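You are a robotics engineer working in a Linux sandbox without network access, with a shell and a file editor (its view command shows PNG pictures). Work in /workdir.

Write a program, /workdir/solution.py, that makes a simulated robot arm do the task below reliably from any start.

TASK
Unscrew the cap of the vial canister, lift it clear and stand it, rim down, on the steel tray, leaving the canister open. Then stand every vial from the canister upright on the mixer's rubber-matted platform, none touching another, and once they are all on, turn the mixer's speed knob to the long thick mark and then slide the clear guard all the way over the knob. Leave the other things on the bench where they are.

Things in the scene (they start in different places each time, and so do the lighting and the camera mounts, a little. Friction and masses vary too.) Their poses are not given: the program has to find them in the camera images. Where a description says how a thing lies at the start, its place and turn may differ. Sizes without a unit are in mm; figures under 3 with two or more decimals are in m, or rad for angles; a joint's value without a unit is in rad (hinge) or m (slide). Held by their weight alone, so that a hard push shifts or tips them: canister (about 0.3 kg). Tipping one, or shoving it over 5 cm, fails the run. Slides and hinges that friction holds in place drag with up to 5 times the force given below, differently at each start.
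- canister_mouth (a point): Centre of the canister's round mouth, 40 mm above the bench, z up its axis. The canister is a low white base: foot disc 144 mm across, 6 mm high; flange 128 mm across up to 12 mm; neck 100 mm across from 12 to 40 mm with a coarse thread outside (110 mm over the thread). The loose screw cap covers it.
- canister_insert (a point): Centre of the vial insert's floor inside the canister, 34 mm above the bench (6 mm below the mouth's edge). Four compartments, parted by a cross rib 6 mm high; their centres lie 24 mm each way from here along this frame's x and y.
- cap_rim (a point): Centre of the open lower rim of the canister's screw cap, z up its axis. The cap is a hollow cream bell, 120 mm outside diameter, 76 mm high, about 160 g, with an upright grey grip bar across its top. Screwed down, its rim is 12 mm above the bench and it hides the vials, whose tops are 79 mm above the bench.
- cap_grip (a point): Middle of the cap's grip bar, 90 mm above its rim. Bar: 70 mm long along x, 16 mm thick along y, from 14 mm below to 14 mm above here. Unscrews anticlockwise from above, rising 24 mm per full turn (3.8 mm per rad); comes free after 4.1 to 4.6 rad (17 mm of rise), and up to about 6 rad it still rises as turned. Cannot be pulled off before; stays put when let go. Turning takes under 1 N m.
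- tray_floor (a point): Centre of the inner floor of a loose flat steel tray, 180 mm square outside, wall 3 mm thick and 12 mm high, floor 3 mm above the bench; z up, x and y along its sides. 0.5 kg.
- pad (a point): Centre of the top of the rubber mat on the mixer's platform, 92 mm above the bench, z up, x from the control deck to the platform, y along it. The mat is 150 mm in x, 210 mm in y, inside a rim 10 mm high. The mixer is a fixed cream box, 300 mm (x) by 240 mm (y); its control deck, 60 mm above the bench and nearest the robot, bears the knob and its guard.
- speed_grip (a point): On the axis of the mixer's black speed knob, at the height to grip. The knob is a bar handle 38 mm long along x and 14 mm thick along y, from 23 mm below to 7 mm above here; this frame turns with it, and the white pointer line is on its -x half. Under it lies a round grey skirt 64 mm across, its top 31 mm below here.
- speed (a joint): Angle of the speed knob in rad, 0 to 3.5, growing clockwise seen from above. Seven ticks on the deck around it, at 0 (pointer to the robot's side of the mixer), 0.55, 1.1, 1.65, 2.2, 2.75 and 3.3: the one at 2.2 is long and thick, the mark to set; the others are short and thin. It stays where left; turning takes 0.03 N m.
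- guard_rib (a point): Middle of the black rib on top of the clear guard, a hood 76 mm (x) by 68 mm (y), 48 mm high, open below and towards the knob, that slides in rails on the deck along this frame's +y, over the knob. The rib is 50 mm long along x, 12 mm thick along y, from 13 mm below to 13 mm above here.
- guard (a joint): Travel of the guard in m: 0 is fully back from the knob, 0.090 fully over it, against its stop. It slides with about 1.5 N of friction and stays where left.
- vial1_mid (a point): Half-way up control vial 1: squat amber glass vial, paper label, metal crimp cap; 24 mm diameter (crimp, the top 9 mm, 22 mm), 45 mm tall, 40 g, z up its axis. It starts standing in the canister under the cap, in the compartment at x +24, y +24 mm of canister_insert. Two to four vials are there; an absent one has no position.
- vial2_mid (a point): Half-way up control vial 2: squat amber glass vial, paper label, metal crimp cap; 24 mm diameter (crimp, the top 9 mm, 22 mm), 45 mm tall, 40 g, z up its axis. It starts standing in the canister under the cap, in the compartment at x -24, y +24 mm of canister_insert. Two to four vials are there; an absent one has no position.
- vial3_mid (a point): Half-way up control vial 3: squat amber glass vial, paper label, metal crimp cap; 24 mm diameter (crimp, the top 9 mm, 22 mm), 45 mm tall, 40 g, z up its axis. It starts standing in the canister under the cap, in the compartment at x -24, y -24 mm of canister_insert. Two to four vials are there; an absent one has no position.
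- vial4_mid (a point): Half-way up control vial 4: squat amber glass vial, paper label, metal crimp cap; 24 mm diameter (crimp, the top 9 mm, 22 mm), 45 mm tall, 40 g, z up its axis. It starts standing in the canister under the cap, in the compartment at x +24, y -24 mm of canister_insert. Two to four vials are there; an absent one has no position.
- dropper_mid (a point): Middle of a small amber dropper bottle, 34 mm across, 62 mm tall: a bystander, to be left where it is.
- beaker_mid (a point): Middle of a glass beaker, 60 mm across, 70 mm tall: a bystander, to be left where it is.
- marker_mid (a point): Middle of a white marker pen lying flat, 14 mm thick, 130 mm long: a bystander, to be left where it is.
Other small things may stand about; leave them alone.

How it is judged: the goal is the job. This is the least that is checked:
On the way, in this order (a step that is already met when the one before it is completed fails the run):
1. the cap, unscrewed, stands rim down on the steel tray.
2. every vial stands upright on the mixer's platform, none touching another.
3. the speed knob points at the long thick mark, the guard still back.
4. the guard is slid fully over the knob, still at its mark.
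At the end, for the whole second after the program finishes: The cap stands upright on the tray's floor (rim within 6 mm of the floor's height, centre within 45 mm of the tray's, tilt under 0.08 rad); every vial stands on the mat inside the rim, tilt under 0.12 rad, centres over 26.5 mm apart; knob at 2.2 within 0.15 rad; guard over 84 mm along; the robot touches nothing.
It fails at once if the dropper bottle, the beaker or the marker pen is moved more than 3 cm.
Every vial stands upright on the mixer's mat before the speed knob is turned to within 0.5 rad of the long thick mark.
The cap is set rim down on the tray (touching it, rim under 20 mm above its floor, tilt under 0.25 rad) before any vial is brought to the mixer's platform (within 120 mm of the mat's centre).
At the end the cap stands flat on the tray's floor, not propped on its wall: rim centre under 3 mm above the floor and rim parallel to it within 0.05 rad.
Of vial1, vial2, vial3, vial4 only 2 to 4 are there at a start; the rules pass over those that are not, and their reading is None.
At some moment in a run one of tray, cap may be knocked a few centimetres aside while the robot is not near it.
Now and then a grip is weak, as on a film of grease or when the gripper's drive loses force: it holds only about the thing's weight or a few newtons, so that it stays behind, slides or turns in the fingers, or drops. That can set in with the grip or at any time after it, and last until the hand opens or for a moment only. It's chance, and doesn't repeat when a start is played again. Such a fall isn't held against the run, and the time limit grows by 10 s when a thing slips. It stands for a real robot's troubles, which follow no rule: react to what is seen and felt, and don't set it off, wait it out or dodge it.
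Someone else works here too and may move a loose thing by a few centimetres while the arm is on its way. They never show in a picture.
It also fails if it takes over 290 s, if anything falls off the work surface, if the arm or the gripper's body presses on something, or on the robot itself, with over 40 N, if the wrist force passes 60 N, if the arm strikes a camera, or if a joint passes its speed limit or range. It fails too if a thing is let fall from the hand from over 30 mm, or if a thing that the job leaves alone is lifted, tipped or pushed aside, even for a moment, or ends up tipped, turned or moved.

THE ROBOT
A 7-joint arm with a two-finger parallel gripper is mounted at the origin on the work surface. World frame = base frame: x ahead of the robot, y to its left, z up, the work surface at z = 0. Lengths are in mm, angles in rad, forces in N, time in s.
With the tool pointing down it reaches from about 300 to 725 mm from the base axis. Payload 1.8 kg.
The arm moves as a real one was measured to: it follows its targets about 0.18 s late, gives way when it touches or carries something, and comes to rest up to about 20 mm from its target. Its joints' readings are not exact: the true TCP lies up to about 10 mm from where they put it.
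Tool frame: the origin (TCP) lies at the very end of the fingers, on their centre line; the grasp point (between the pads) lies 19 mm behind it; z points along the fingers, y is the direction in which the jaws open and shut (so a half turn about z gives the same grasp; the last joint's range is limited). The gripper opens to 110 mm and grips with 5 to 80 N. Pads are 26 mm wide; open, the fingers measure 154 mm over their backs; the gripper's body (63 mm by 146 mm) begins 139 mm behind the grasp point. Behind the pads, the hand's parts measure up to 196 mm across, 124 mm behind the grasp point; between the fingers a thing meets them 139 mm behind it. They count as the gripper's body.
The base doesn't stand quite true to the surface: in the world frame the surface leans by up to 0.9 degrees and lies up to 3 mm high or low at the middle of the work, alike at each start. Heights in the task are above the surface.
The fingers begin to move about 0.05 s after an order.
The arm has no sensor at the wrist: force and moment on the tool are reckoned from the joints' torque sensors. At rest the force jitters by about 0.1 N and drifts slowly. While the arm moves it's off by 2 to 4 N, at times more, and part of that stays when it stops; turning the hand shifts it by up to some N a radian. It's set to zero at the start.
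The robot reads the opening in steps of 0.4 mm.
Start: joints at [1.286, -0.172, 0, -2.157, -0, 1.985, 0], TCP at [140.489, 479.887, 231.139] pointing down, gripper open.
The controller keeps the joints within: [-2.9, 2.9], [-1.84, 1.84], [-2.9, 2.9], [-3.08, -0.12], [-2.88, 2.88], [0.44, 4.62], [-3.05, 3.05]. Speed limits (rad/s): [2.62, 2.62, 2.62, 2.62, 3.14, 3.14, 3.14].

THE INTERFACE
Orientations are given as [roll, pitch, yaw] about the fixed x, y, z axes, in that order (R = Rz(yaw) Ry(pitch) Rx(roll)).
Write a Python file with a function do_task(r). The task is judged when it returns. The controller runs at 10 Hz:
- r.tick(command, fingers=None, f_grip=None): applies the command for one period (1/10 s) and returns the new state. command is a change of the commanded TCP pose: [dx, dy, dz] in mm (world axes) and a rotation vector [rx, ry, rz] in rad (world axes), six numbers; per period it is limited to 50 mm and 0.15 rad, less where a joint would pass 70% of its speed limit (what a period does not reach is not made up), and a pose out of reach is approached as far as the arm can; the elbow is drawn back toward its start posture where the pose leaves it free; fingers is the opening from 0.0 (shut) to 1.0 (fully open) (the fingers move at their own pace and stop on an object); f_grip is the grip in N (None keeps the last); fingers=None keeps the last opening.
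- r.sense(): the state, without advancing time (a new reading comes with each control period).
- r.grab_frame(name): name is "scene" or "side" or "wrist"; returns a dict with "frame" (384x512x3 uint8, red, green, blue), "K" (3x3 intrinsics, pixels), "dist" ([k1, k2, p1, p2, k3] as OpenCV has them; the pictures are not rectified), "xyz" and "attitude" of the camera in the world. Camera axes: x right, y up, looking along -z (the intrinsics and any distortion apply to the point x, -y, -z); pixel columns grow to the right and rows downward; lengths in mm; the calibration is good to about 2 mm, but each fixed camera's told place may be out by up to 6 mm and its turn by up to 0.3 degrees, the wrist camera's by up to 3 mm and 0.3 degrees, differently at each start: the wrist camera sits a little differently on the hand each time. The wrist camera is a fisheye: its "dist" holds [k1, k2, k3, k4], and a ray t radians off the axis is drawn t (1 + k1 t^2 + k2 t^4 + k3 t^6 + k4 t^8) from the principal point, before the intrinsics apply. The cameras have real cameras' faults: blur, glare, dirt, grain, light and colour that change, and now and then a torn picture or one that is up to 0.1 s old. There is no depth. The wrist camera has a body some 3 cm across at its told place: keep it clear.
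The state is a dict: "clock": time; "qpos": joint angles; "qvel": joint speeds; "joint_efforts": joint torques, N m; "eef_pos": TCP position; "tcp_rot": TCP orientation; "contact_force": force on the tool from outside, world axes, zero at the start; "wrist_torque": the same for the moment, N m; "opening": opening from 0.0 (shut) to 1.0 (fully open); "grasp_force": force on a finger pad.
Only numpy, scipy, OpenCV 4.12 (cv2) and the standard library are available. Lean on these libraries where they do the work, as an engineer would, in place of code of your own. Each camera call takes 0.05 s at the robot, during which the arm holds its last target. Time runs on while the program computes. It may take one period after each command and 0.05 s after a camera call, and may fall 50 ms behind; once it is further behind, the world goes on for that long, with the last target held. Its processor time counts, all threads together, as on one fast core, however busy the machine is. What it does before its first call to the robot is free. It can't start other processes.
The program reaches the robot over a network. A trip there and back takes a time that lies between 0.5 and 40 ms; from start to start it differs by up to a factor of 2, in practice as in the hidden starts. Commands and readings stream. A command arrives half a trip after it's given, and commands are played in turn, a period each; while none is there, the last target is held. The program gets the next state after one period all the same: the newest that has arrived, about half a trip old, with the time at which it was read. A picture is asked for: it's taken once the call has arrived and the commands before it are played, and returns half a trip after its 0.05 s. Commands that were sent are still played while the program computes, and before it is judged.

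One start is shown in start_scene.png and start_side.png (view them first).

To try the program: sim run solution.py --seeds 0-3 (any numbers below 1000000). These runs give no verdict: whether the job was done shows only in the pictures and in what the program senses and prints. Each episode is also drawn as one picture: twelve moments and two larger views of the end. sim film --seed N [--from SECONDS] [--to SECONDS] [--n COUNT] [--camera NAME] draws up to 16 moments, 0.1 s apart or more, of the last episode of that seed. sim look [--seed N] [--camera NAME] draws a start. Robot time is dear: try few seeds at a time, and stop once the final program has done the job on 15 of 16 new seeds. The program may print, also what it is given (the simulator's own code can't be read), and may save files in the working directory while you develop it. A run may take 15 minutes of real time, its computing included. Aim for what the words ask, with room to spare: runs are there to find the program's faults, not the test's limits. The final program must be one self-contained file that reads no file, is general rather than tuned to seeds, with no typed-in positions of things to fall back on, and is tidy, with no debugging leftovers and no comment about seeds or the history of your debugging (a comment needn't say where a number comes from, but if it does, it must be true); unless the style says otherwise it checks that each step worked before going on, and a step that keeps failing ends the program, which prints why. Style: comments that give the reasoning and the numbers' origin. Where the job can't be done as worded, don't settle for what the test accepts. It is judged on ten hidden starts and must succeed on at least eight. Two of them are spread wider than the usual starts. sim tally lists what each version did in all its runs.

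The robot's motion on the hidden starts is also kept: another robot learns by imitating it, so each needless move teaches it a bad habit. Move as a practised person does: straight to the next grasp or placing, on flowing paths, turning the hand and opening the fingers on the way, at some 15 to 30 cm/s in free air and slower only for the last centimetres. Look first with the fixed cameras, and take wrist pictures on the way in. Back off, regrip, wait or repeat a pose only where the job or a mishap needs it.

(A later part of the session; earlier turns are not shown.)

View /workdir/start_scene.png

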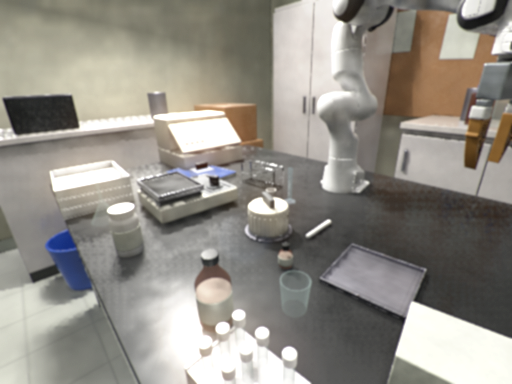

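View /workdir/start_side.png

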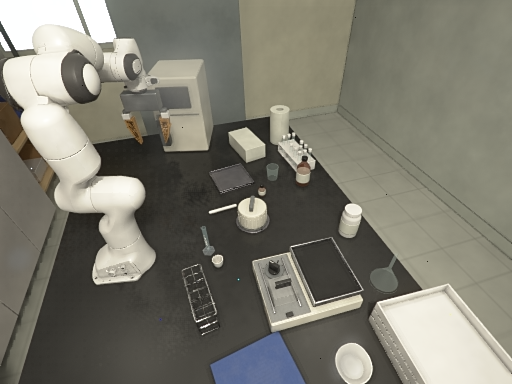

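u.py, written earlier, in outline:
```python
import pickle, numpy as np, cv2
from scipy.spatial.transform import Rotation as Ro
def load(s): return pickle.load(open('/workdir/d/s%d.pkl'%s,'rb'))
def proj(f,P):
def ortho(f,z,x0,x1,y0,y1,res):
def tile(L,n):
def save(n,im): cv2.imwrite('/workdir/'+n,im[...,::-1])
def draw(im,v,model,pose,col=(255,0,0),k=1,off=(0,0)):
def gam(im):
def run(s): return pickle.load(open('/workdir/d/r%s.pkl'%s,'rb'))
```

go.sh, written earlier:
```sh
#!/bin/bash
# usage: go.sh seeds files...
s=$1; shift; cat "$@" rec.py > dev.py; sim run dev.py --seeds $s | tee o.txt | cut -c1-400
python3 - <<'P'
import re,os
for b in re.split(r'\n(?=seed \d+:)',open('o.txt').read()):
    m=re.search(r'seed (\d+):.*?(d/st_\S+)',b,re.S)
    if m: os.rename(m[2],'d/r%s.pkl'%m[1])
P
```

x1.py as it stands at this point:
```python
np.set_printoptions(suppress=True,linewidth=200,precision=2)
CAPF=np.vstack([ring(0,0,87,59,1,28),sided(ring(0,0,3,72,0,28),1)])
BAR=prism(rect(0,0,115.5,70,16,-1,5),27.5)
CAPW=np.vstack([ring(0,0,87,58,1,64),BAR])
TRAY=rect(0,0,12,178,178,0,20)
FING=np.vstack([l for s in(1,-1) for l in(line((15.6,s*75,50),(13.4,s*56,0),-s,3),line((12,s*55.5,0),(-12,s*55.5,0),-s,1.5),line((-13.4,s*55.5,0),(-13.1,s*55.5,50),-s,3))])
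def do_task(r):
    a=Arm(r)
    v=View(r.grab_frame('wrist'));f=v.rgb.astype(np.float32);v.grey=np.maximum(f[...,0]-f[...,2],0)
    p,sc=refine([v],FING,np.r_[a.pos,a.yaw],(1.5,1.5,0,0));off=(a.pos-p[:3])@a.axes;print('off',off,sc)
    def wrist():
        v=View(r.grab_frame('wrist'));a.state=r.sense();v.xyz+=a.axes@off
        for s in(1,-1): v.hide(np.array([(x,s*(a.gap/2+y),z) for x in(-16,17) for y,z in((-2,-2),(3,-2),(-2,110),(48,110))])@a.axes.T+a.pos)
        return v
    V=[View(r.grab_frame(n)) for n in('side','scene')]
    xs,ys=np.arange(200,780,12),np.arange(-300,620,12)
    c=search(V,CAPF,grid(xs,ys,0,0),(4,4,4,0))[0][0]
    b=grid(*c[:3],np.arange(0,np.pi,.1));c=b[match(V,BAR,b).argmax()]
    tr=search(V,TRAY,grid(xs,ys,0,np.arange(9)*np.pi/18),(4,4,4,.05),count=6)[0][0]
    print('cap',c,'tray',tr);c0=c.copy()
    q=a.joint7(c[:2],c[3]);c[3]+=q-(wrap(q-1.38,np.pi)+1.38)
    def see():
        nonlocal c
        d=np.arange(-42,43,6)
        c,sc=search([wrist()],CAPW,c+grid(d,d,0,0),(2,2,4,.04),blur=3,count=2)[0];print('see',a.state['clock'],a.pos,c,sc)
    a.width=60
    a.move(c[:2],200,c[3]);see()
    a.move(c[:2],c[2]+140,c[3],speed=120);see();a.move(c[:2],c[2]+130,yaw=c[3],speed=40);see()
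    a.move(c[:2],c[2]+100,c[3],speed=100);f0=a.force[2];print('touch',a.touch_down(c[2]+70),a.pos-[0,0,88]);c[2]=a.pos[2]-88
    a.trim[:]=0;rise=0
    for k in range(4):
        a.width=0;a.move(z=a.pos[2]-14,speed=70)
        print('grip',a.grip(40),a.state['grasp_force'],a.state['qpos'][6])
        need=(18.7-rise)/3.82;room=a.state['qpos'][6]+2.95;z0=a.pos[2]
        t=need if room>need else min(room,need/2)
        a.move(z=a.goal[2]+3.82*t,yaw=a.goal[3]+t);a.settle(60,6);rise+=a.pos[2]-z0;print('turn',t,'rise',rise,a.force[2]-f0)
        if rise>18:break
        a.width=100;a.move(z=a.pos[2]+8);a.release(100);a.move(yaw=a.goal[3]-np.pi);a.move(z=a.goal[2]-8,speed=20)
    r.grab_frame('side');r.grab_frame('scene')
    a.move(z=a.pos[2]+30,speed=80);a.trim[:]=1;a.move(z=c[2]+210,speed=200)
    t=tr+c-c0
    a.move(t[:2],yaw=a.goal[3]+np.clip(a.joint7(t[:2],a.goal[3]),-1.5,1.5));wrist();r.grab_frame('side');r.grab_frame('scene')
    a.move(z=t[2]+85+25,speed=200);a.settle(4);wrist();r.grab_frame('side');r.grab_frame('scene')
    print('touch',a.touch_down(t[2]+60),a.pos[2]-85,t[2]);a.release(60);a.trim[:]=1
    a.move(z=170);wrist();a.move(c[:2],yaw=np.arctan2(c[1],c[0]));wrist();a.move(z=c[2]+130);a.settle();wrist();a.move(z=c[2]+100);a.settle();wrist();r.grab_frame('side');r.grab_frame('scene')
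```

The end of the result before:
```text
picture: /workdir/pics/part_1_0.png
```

```bash
cd /workdir; python3 - <<'E'
s=open('x1.py').read()
i=s.index("    a.move(c[:2],c[2]+100")
s=s[:i]+'''    a.move(c[:2],100,c[3],speed=100);a.settle(1);a.trim[:]=0
    def sweep(t,w):
        n=round(abs(t)/w);z0=a.pos[2];y0=a.yaw;F=[]
        for k in range(n):
            a.move(z=a.goal[2]+3.82*t/n,yaw=a.goal[3]+t/n)
            if k>3:F.append(np.r_[a.force,a.state['wrist_torque'],a.state['joint_efforts'][6]])
        for k in range(6):a.step()
        return np.r_[(a.pos[2]-z0)/(a.yaw-y0),np.mean(F,0),a.pos]
    a.release(100)
    print('free',sweep(1.2,.135));print('back',sweep(-1.2,.135))
    for g,off,w in((40,0,.135),(40,4,.135),(40,8,.135),(40,4,.05),(40,-4,.05),(8,4,.135),(8,-4,.135),(40,-4,.135),(40,-14,.135),(40,-14,.05),(70,-35,.135),(40,4,.135)):
        a.grip(g);a.move(z=a.pos[2]+off,speed=60)
        for k in range(5):a.step()
        print(g,off,w,sweep(1.2,w));print('     back',sweep(-1.2,.135))
'''
open('x2.py','w').write(s)
E
./go.sh 0,1 v.py arm.py x2.py
```

```text
seed 0: ran (61.9 s, 0.28 s of it while the program computed)
  peaks (forces smoothed over 0.04 s; joint_speed as a share of its limit): {'wrist_N': 20.2, 'joint_speed': 0.42}; upsets: ['tray knocked at 51.0 s']
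  printed:
    off [1.66 1.66 0.  ] 0.8823762781479779
    cap [522.  195.    2.    0.4] tray [356.   386.5    0.5    1.38]
    see 2.4 [448.7  233.76 206.14] [536.   194.75   7.5    0.35] 0.48557751519339426
    see 2.9833 [518.37 190.06 178.72] [537.   196.75   9.5    0.26] 0.566178495987602
    see 3.2667 [525.31 192.39 154.63] [536.25 196.75   7.5    0.27] 0.552809762482596
    free [  3.85   2.33  -1.07  -0.38  -0.23  -0.43  -0.08  -0.5  537.6  203.56 101.22]
    back [  1.84   1.13   0.27  -0.26  -0.03  -0.23  -0.06   0.37 536.19 200.05  99.12]
    40 0 0.135 [  1.16   1.59  -1.76   0.69  -0.56  -0.26  -0.12  -0.55 535.85 202.7  100.59]
         back [  0.61   0.28   0.08  -1.19  -0.17  -0.22   0.03   0.44 537.08 199.43  99.9 ]
    40 4 0.135 [  1.96   1.17  -1.21  -0.79  -0.49  -0.23  -0.1   -0.52 536.76 202.95 102.18]
         back [  0.97   0.3   -0.3   -2.58  -0.22  -0.17   0.04   0.45 536.88 198.95 101.07]
    40 8 0.135 [  0.97   1.6   -1.27  -3.79  -0.44  -0.36  -0.07  -0.49 536.18 202.03 102.17]
         back [  0.01   0.86   0.03  -4.5   -0.18  -0.38   0.01   0.44 537.33 198.93 102.16]
    40 4 0.05 [  2.7    1.24  -1.18  -0.83  -0.48  -0.2   -0.09  -0.53 537.09 202.7  105.17]
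         back [  1.54   0.18   0.56  -2.61  -0.05  -0.12   0.01   0.43 536.36 198.68 103.4 ]
    40 -4 0.05 [  0.12   1.74  -0.95   1.87  -0.35  -0.34  -0.14  -0.57 534.56 202.08 103.04]
         back [  1.45   0.94   0.25  -0.95  -0.04  -0.25   0.01   0.43 534.23 197.52 101.37]
    8 4 0.135 [  3.3    1.61  -1.34   0.45  -0.35  -0.22  -0.12  -0.54 533.54 201.09 104.34]
         back [  0.85   0.45  -0.02  -2.02  -0.16  -0.13   0.     0.42 533.87 197.92 103.37]
    8 -4 0.135 [  0.13   1.98  -1.05   2.12  -0.3   -0.33  -0.15  -0.57 532.6  200.98 102.07]
         back [  2.09   0.53  -0.01  -1.44  -0.1   -0.19   0.03   0.44 532.59 197.81  99.7 ]
    40 -4 0.135 [  0.3    1.71  -0.88   2.38  -0.5   -0.27  -0.13  -0.55 532.28 200.98  99.98]
         back [  0.15   0.72   0.48  -0.91  -0.07  -0.29   0.01   0.42 534.09 197.81  99.81]
    40 -14 0.135 [  0.01   1.11  -1.69   5.46  -0.71  -0.11  -0.16  -0.58 534.44 201.51  99.24]
         back [  0.36   0.52   0.88   3.43   0.01  -0.27   0.07   0.49 537.93 198.63  98.84]
    40 -14 0.05 [  0.06   1.41  -0.94   6.11  -0.46  -0.21  -0.15  -0.59 536.65 202.16  98.89]
         back [  0.08   1.2    0.77   3.61   0.01  -0.46   0.07   0.49 539.01 198.76  98.8 ]
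    70 -35 0.135 [ -0.04   1.32  -1.64  15.46  -0.7    0.1   -0.23  -0.64 541.24 204.87  98.43]
         back [  0.01   0.53   0.68  14.97  -0.09   0.13   0.16   0.56 546.52 201.44  98.42]
    40 4 0.135 [  0.05   1.94  -0.72   0.47  -0.32  -0.26  -0.14  -0.54 537.64 202.42  98.99]
         back [ -0.07   1.17   0.15  -0.25  -0.2   -0.32   0.01   0.43 539.08 198.55  99.06]
    d/st_1799218761577_23273.pkl
seed 1: ran (60.6 s, 0.23 s of it while the program computed)
  peaks (forces smoothed over 0.04 s; joint_speed as a share of its limit): {'wrist_N': 23.04, 'joint_speed': 0.42}
  printed:
    off [ 1.16 -0.64  0.  ] 0.5588130576937806
    cap [365.5 364.5  -6.    0.1] tray [702.5   33.    -1.5    1.26]
    see 1.5167 [299.15 395.99 211.17] [373.25 367.25   5.5   -0.04] 0.6518854413713727
    see 2.1 [364.62 364.45 179.91] [372.5  368.25   1.    -0.02] 0.6100018189685179
    see 2.575 [371.66 367.79 144.01] [372.   369.     0.5   -0.02] 0.593393609075263
    free [ -0.07  -2.14   0.22   0.2    0.05   0.03   0.04  -0.38 370.75 370.22 100.11]
    back [ -0.02  -1.88   0.15  -0.05   0.01   0.04   0.06   0.49 371.54 369.59 100.14]
    40 0 0.135 [  0.83  -2.42  -0.48   2.19  -0.36   0.09  -0.05  -0.47 370.98 370.79 101.1 ]
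         back [  0.74  -0.9   -0.17  -1.88  -0.05  -0.     0.05   0.46 371.17 369.51 100.25]
    40 4 0.135 [  2.    -2.29  -0.08   0.98  -0.38  -0.06   0.02  -0.4  371.31 370.8  102.55]
         back [  0.23  -1.42   0.59  -2.39  -0.06   0.01   0.11   0.54 371.8  370.15 102.29]
    40 8 0.135 [  2.46  -2.43  -0.8   -1.15  -0.33  -0.03   0.02  -0.41 372.13 371.56 105.11]
         back [ -0.    -1.36   0.12  -2.49  -0.09  -0.     0.08   0.5  372.18 371.51 105.11]
    40 4 0.05 [  1.15  -1.61  -0.55  -0.14  -0.21   0.08  -0.06  -0.5  372.25 372.26 106.44]
         back [  0.17  -1.08   0.33  -2.01  -0.1   -0.02   0.1    0.5  372.58 371.81 106.25]
    40 -4 0.05 [  0.04  -1.55   0.     2.46  -0.16   0.08  -0.07  -0.51 371.65 372.15 105.24]
         back [  2.31  -1.03   0.52  -0.91   0.11   0.1    0.07   0.49 371.6  370.48 102.58]
    8 4 0.135 [  2.53  -2.02  -0.09   0.74  -0.02   0.05  -0.05  -0.47 372.33 371.4  105.18]
         back [  0.9   -1.49  -0.11  -1.79  -0.09   0.03   0.06   0.48 372.06 371.02 104.15]
    8 -4 0.135 [  0.24  -2.05   0.17   3.42  -0.05  -0.    -0.06  -0.48 371.21 371.31 102.74]
         back [  2.04  -0.88   0.01  -1.71   0.02   0.03   0.03   0.46 370.86 370.09 100.41]
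    40 -4 0.135 [  0.29  -2.58  -0.01   3.7   -0.32   0.19  -0.04  -0.46 370.81 371.05 100.62]
         back [  0.41  -1.23   0.18   0.08  -0.11  -0.09   0.11   0.52 371.77 370.67 100.15]
    40 -14 0.135 [  0.16  -3.46  -1.26   7.22  -0.66   0.36  -0.13  -0.57 372.59 372.82 100.12]
         back [  0.22  -0.48  -0.13   4.11  -0.32  -0.24   0.11   0.53 375.21 373.51  99.87]
    40 -14 0.05 [  0.    -2.06   0.02   7.04  -0.31   0.07  -0.11  -0.56 374.3  374.42  99.87]
         back [  0.02  -1.24  -0.23   5.78  -0.19  -0.21   0.14   0.55 375.54 373.97  99.84]
    70 -35 0.135 [  0.02  -2.69  -0.62  17.07  -0.66   0.4   -0.25  -0.66 378.14 379.09  99.56]
         back [  0.07  -1.76  -0.22  16.27  -0.44   0.12   0.26   0.69 382.8  379.89  99.48]
    40 4 0.135 [  1.12  -2.44   0.21   1.33  -0.25   0.2   -0.01  -0.43 376.49 375.93 101.49]
         back [  0.37  -0.9    0.18  -2.22  -0.11   0.04   0.06   0.48 376.39 374.98 101.07]
    d/st_1799218751136_23274.pkl
seed 0 drawn, picture: /workdir/pics/film_36_0.png
seed 1 drawn, picture: /workdir/pics/film_36_1.png
2 run
```

```bash
cd /workdir; python3 - <<'E'
s=open('x1.py').read()
i=s.index("    a.move(c[:2],c[2]+100");j=s.index("    r.grab_frame('side');r.grab_frame('scene')\n    a.move(z=a.pos[2]+30")
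s=s[:i]+'''    a.move(c[:2],c[2]+97,c[3],speed=100);a.settle(2);rise=0;print(a.pos,a.goal)
    for k in range(4):
        f0=np.mean([l[-1]['contact_force'][2] for l in r.log[-5:]]);a.trim[2]=0
        print('grip',a.grip(6),a.state['grasp_force'],a.state['qpos'][6],f0)
        z0=a.pos[2];y0=a.yaw;a.goal=a.goal+[0,0,5,0,0]
        while a.joint7(a.pos,a.goal[3])>-2.8 and rise+a.pos[2]-z0<21:
            a.move(z=a.goal[2]+3.82*.135+.4*np.clip(a.force[2]-f0+1.6,-3,3),yaw=a.goal[3]+.135)
        a.settle(60,6);rise+=a.pos[2]-z0;print('turn',a.yaw-y0,'rise',rise,a.force[2]-f0)
        if rise>20:break
        a.width=100;a.move(z=a.pos[2]);a.release(100);a.trim[2]=1;a.move(yaw=a.goal[3]-np.pi);a.settle(3)
    a.grip(40)
'''+s[j:]
open('x1.py','w').write(s)
E
./go.sh 0,1,5 v.py arm.py x1.py
python3 -c "
from u import *
dump(0,4,22)" | awk 'NR%2'
python3 -c "
from u import *
save('a.png',tile([gam(f['frame']) for s in (0,1,5) for f in [[f for f in run(s)[1] if f['name']=='wrist'][i] for i in (-6,-5,-3,-2)]],4))
save('b.png',tile([cv2.resize(gam(f['frame'][70:260,150:360]),None,fx=3,fy=3,interpolation=2) for i in (-2,-1) for s in (0,1,5) for f in [[f for f in run(s)[1] if f['name']=='wrist'][i] ]],3))"
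```

View /workdir/a.png

View /workdir/b.png

```text
seed 0: ran (25.98 s, 0.22 s of it while the program computed)
  peaks (forces smoothed over 0.04 s; joint_speed as a share of its limit): {'wrist_N': 4.92, 'joint_speed': 0.56}
  printed:
    off [1.66 1.66 0.  ] 0.8823762781479779
    cap [522.  195.    2.    0.4] tray [356.   386.5    0.5    1.38]
    see 2.3333 [448.7  233.76 206.14] [536.   194.75   7.5    0.35] 0.4851046289716448
    see 2.9167 [518.37 190.06 178.72] [537.   196.75   9.5    0.26] 0.566554591966712
    see 3.2 [525.31 192.39 154.63] [536.25 196.75   7.5    0.27] 0.5530559048794284
    [539.73 199.19 102.33] [536.25 196.75 104.5    0.27   0.  ]
    grip 15.417918552036198 6.010511890053749 0.051367758242580726 -0.3084854408875425
    turn 2.9283923341644655 rise 9.529622165857276 -0.9756987718617111
    grip 15.417918552036198 5.881797820329666 0.23116497883298007 -1.3054055126645143
    turn 2.6408606999770026 rise 25.311829643481175 -1.0339398697467561
    touch True 8.003515757196567 6.0
    d/st_1799218858882_24857.pkl
seed 1: ran (25.87 s, 0.18 s of it while the program computed)
  peaks (forces smoothed over 0.04 s; joint_speed as a share of its limit): {'wrist_N': 5.2, 'joint_speed': 0.43}
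  printed:
    off [ 1.16 -0.64  0.  ] 0.5588130576937806
    cap [365.5 364.5  -6.    0.1] tray [702.5   33.    -1.5    1.26]
    see 1.4667 [299.15 395.99 211.17] [373.25 367.25   5.5   -0.04] 0.6554256166730609
    see 2.05 [364.62 364.45 179.91] [372.5  368.25   1.    -0.02] 0.6080842726301439
    see 2.525 [371.67 367.79 144.01] [372.   369.     0.5   -0.02] 0.5920716842802445
    [371.97 367.7   97.37] [372.   369.    97.5   -0.02   0.  ]
    grip 15.417918552036198 5.999688282608986 0.8043135330910457 0.6013269605724767
    turn 3.595217498659605 rise 13.776348524099134 -0.8175183901152745
    grip 15.417918552036198 5.8424098044633865 0.2938716333177367 0.15236737676966286
    turn 2.2438822852682496 rise 23.490437304220606 -1.6566640448961465
    touch True 6.491992948529969 5.0
    d/st_1799218856966_24858.pkl
seed 5: ran (26.63 s, 0.2 s of it while the program computed)
  peaks (forces smoothed over 0.04 s; joint_speed as a share of its limit): {'wrist_N': 3.5, 'joint_speed': 0.58}
  printed:
    off [-2.44  3.   -0.01] 0.5335320491416782
    cap [455.  300.    1.5   2.3] tray [534.5   87.     4.5    0.05]
    see 2.1333 [389.94 324.87 206.74] [465.   299.75   8.5   -1.22] 0.7991892950875419
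    see 2.6167 [446.18 295.7  185.72] [465.75 302.5    1.5   -1.23] 0.6898036994556389
    see 3.1 [459.9  296.97 144.44] [465.25 303.25  -1.    -1.24] 0.6659175759494895
    [468.06 305.41  93.55] [465.25 303.25  96.    -1.24   0.  ]
    grip 15.417918552036198 6.434767840546556 1.8000210584940672 1.6167676180248018
    turn 4.677226159330113 rise 10.586044733138891 -1.7133683922846599
    grip 15.768325791855203 5.814713761210442 0.21152339310015456 -0.010103339119676346
    turn 3.0426601222172684 rise 23.00634470975494 -1.3959743943320906
    touch True 1.4357865235819958 2.0
    d/st_1799218855400_24861.pkl
seed 0 drawn, picture: /workdir/pics/film_39_0.png
seed 1 drawn, picture: /workdir/pics/film_39_1.png
seed 5 drawn, picture: /workdir/pics/film_39_5.png
3 run
4.00 [539.9 197.9 110.5] [-0.    0.    0.28] F [ 2.  -1.5  0. ] Mz -0.09 gap 59.9/60 gf 0.0
4.20 [540.5 197.8 105.4] [-0.    0.01  0.28] F [ 2.9 -1.4 -0.2] Mz -0.12 gap 59.9/60 gf 0.0
4.40 [540.8 198.3 105.1] [-0.    0.    0.27] F [ 2.7 -2.2 -0.8] Mz -0.11 gap 59.9/60 gf 0.0
4.60 [540.6 198.8 104. ] [0.   0.   0.27] F [ 3.  -2.4 -0.1] Mz -0.12 gap 59.9/60 gf 0.0
4.80 [539.7 199.2 102.3] [0.   0.   0.27] F [ 2.6 -2.4 -0.4] Mz -0.11 gap 59.9/60 gf 0.0
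5.00 [539.  199.6 101.1] [0.01 0.   0.27] F [ 2.3 -2.5 -0.7] Mz -0.11 gap 28.0/0 gf 0.0
5.20 [538.6 199.7 101. ] [0.01 0.   0.27] F [ 2.8 -3.1 -0.4] Mz -0.09 gap 15.4/0 gf 6.0
5.40 [538.2 199.4 101.1] [0.01 0.   0.27] F [ 3.4 -2.9 -0.9] Mz -0.12 gap 15.4/0 gf 6.0
5.60 [537.  199.2 102. ] [ 0.   -0.    0.34] F [ 2.7 -2.1 -1.9] Mz -0.12 gap 15.4/0 gf 6.0
5.80 [536.  199.2 103. ] [ 0.   -0.    0.55] F [ 2.1 -0.7 -4. ] Mz -0.11 gap 15.4/0 gf 6.0
6.00 [535.2 199.1 103.3] [ 0.   -0.    0.81] F [ 2.1  0.5 -3.8] Mz -0.13 gap 15.4/0 gf 6.0
6.20 [535.1 198.4 103.6] [ 0.   -0.01  1.08] F [ 1.6 -0.1 -2.9] Mz -0.06 gap 15.4/0 gf 6.0
6.40 [535.4 198.4 104.2] [ 0.   -0.01  1.35] F [-0.9  0.2 -1.8] Mz -0.03 gap 15.4/0 gf 6.0
6.60 [535.6 198.5 105. ] [-0.   -0.01  1.62] F [-2.4  0.1 -0.8] Mz -0.03 gap 15.4/0 gf 6.0
6.80 [536.3 197.7 105.9] [-0.01 -0.    1.89] F [-5.2  0.5 -1.2] Mz -0.08 gap 15.4/0 gf 6.0
7.00 [537. 197. 107.] [-0.01  0.    2.16] F [-5.6 -0.5 -2. ] Mz -0.07 gap 15.4/0 gf 6.0
7.20 [537.3 196.7 107.8] [-0.01  0.    2.43] F [-5.2 -0.2 -1.6] Mz -0.17 gap 15.4/0 gf 6.0
7.40 [536.8 196.  108.8] [-0.    0.01  2.7 ] F [-5.3 -3.  -2.3] Mz -0.13 gap 15.4/0 gf 6.0
7.60 [536.4 195.5 109.7] [-0.    0.01  2.96] F [-4.6 -3.3 -2.6] Mz -0.15 gap 15.4/0 gf 6.0
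7.80 [535.9 195.4 110.3] [-0.    0.01  3.13] F [-5.2 -3.9 -2. ] Mz -0.19 gap 15.4/0 gf 6.0
8.00 [535.3 195.5 110.5] [ 0.    0.   -3.09] F [-5.3 -4.9 -1.3] Mz -0.20 gap 15.4/0 gf 6.0
8.20 [535.1 195.8 110.7] [ 0.    0.   -3.07] F [-4.9 -4.7 -0.2] Mz -0.17 gap 47.7/100 gf 0.0
8.40 [534.9 196.2 110.7] [ 0.    0.   -3.06] F [-5.9 -5.1  0.2] Mz -0.23 gap 98.5/100 gf 0.0
8.60 [534.9 196.2 110.6] [ 0.    0.   -3.06] F [-5.5 -5.1  0.1] Mz -0.20 gap 99.9/100 gf 0.0
8.80 [535.1 195.4 110.4] [ 0.    0.   -3.12] F [-5.2 -4.5 -0.5] Mz -0.20 gap 99.9/100 gf 0.0
9.00 [535.3 194.8 110.4] [0.   0.   2.96] F [-6.4 -3.9  0.1] Mz -0.19 gap 99.9/100 gf 0.0
9.20 [535.9 193.  110.3] [0.   0.01 2.69] F [-5.3 -2.8  0.3] Mz -0.11 gap 99.9/100 gf 0.0
9.40 [536.  192.6 110. ] [0.   0.01 2.42] F [-5.5 -1.5 -1. ] Mz -0.10 gap 99.9/100 gf 0.0
9.60 [535.5 193.6 109.9] [-0.    0.01  2.15] F [-4.4 -1.2 -0. ] Mz -0.03 gap 99.9/100 gf 0.0
9.80 [535.1 194.8 109.9] [-0.    0.01  1.88] F [-2.5 -0.2  0.1] Mz 0.01 gap 99.9/100 gf 0.0
10.00 [535.4 195.8 110.2] [-0.   0.   1.6] F [-2.6 -0.6 -1. ] Mz 0.06 gap 99.9/100 gf 0.0
10.20 [536.4 196.6 110.6] [-0.   -0.    1.33] F [-1.4 -0.5 -1.3] Mz 0.05 gap 99.9/100 gf 0.0
10.40 [537.1 197.  110.8] [-0.   -0.    1.06] F [ 0.6  0.6 -0.5] Mz -0.05 gap 99.9/100 gf 0.0
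10.60 [537.5 197.1 110.8] [-0.   -0.    0.78] F [ 1.6 -1.1  0.1] Mz -0.04 gap 99.9/100 gf 0.0
10.80 [537.5 197.  110.8] [-0.   -0.    0.51] F [ 2.2 -1.6 -0.3] Mz -0.09 gap 99.9/100 gf 0.0
11.00 [537.4 196.8 110.8] [-0.   -0.    0.28] F [ 3.1 -2.3 -1.7] Mz -0.13 gap 99.9/100 gf 0.0
11.20 [537.1 196.8 110.7] [-0.   -0.    0.17] F [ 2.2 -3.2 -1.5] Mz -0.11 gap 99.9/100 gf 0.0
11.40 [536.7 196.9 110.6] [-0.   -0.    0.14] F [ 1.7 -3.4 -1.1] Mz -0.09 gap 99.9/100 gf 0.0
11.60 [536.6 196.9 110.6] [-0.   -0.    0.13] F [ 2.1 -3.1 -1. ] Mz -0.12 gap 98.5/0 gf 0.0
11.80 [536.5 196.9 110.5] [-0.   -0.    0.12] F [ 3.1 -3.1 -1. ] Mz -0.16 gap 27.3/0 gf 0.0
12.00 [536.6 196.6 110.6] [-0.   -0.    0.11] F [ 3.5 -3.3 -1. ] Mz -0.18 gap 15.4/0 gf 5.9
12.20 [536.4 196.7 110.6] [-0.   0.   0.1] F [ 3.7 -3.6 -1.4] Mz -0.19 gap 15.8/0 gf 3.0
12.40 [536.2 197.6 111.8] [0.   0.   0.17] F [ 2.3 -3.8 -1.2] Mz -0.15 gap 16.1/0 gf 3.0
12.60 [535.7 198.3 113.6] [0.01 0.01 0.38] F [ 3.5 -2.4 -2.2] Mz -0.15 gap 15.4/0 gf 5.9
12.80 [536.  198.4 114.5] [0.01 0.   0.64] F [ 3.3 -1.3 -2.5] Mz -0.15 gap 15.4/0 gf 6.0
13.00 [536.3 198.9 115.6] [ 0.01 -0.    0.9 ] F [ 1.9 -0.9 -1.5] Mz -0.09 gap 15.4/0 gf 6.0
13.20 [536.8 199.2 116.3] [ 0.01 -0.    1.17] F [-0.1 -1.3 -1.5] Mz 0.00 gap 15.4/0 gf 5.9
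13.40 [537.1 199.2 117.1] [ 0.01 -0.    1.44] F [-2.7  0.1 -1.7] Mz 0.00 gap 15.4/0 gf 5.9
13.60 [537.1 198.7 118.3] [ 0.01 -0.    1.71] F [-1.6 -1.  -1.6] Mz 0.02 gap 15.4/0 gf 5.9
13.80 [537.2 198.2 120.1] [ 0.   -0.    1.98] F [-2.7 -0.6 -1.7] Mz -0.03 gap 15.4/0 gf 5.9
14.00 [537.3 198.  122.1] [ 0.   -0.    2.25] F [-3.1 -0.5 -2.1] Mz -0.07 gap 15.4/0 gf 5.9
14.20 [537.3 197.8 124.2] [ 0.   -0.    2.51] F [-5.  -2.3 -2.5] Mz -0.09 gap 15.4/0 gf 5.9
14.40 [537.4 197.3 125.8] [ 0.   -0.    2.69] F [-4.5 -4.  -1.8] Mz -0.05 gap 15.4/0 gf 5.9
14.60 [537.4 196.8 126.4] [0.   0.   2.75] F [-5.2 -3.7 -2.3] Mz -0.12 gap 15.4/0 gf 5.9
14.80 [537.4 196.7 126.5] [0.   0.   2.76] F [-5.  -3.5 -2.8] Mz -0.13 gap 13.0/0 gf 39.9
15.17 [537.4 196.7 126.6] [0.   0.   2.78] F [-5.6 -3.7 -2.3] Mz -0.14 gap 13.0/0 gf 39.9
15.37 [537.2 196.6 127.4] [0.   0.   2.79] F [-5.1 -3.5 -3.2] Mz -0.12 gap 13.0/0 gf 39.9
15.57 [534.9 195.6 133.7] [ 0.   -0.    2.79] F [-5.1 -3.8 -3.3] Mz -0.08 gap 13.0/0 gf 39.9
15.77 [532.1 194.1 154.7] [ 0.01 -0.01  2.8 ] F [-6.  -2.8 -3.9] Mz -0.16 gap 13.0/0 gf 39.9
15.97 [531.3 195.9 188.8] [0.01 0.   2.78] F [-4.4 -3.4 -1.6] Mz -0.11 gap 13.0/0 gf 39.9
16.17 [519.4 214.5 211.8] [0.   0.01 2.63] F [-4.  -3.8 -1.5] Mz -0.08 gap 13.0/0 gf 39.9
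16.37 [493.9 255.1 216.7] [-0.    0.01  2.39] F [-4.9 -1.6 -1.6] Mz -0.07 gap 13.0/0 gf 39.9
16.57 [460.7 294.2 214.6] [0.   0.   2.12] F [-3.8 -0.1 -2.3] Mz -0.03 gap 13.0/0 gf 39.9
16.77 [429.3 328.3 215.1] [0.01 0.   1.85] F [-2.4 -0.8 -2.6] Mz 0.02 gap 13.0/0 gf 39.9
17.22 [391.1 367.4 217.4] [0.   0.   1.53] F [-0.7 -0.2 -1.3] Mz 0.01 gap 13.0/0 gf 39.9
17.42 [378.  374.3 209. ] [0.01 0.01 1.39] F [-0.8 -0.4 -0.9] Mz 0.03 gap 13.0/0 gf 39.9
17.62 [366.3 384.4 180.6] [0.   0.   1.34] F [-1.9  0.4 -1.2] Mz 0.03 gap 13.0/0 gf 39.9
17.82 [363.5 385.  140.8] [ 0.01 -0.    1.33] F [-1.2  1.  -2.1] Mz -0.03 gap 13.0/0 gf 39.9
18.02 [364.  384.9 118.5] [0.02 0.   1.31] F [ 0.4  0.3 -1.5] Mz -0.02 gap 13.0/0 gf 39.9
18.22 [365.6 385.9 116.2] [0.02 0.   1.3 ] F [-0.7 -0.  -1.8] Mz 0.00 gap 13.0/0 gf 39.9
18.42 [366.7 387.1 116.5] [0.01 0.   1.3 ] F [-0.7 -0.9 -1.7] Mz 0.06 gap 13.0/0 gf 39.9
18.87 [368.1 387.5 116.8] [ 0.  -0.   1.3] F [-0.5 -0.7 -1.4] Mz 0.04 gap 13.0/0 gf 39.9
19.07 [369.2 387.6 116.9] [-0.  -0.   1.3] F [-0.1 -1.1 -1.7] Mz 0.05 gap 13.0/0 gf 39.9
19.27 [370.5 388.3 115.4] [-0.  -0.   1.3] F [-0.3  0.1 -1.5] Mz -0.00 gap 13.0/0 gf 39.9
19.47 [371.4 389.2 109.8] [-0.  -0.   1.3] F [-0.4  0.3 -1.4] Mz -0.00 gap 13.0/0 gf 39.9
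19.67 [371.8 389.7 103.2] [-0.  -0.   1.3] F [-0.3  1.5 -0.4] Mz -0.05 gap 13.0/0 gf 39.9
19.87 [371.6 389.6  97. ] [0.  0.  1.3] F [-0.6  0.4 -1.4] Mz -0.01 gap 13.0/0 gf 39.9
20.07 [371.7 389.7  93. ] [-0.  -0.   1.3] F [-0.8  0.8  3.6] Mz -0.05 gap 13.0/0 gf 39.9
20.27 [372.  390.1  92.5] [-0.  -0.   1.3] F [-0.5  0.9 -0.3] Mz -0.02 gap 44.9/60 gf 0.0
20.47 [372.2 390.1  92.8] [-0.  -0.   1.3] F [-0.1  0.3 -0.1] Mz -0.01 gap 59.9/60 gf 0.0
20.67 [373.6 391.1  96.4] [-0.01 -0.01  1.3 ] F [-0.   0.5 -2.2] Mz -0.02 gap 59.9/60 gf 0.0
20.95 [377.2 391.8 129.2] [-0.02 -0.02  1.3 ] F [-0.7  1.4 -1.5] Mz -0.02 gap 59.9/60 gf 0.0
21.15 [386.2 378.8 158.1] [-0.02 -0.01  1.24] F [-1.   1.4  0.5] Mz -0.00 gap 59.9/60 gf 0.0
21.35 [412.7 347.3 173.1] [-0.02 -0.02  1.09] F [-0.2  0.1  1.7] Mz -0.00 gap 59.9/60 gf 0.0
21.55 [446.  302.1 173.1] [-0.02 -0.01  0.9 ] F [ 1.6  0.2 -0.7] Mz -0.09 gap 59.9/60 gf 0.0
21.75 [477.3 260.3 172.8] [-0.01 -0.01  0.72] F [ 2.3  1.5 -0.1] Mz -0.14 gap 59.9/60 gf 0.0
```

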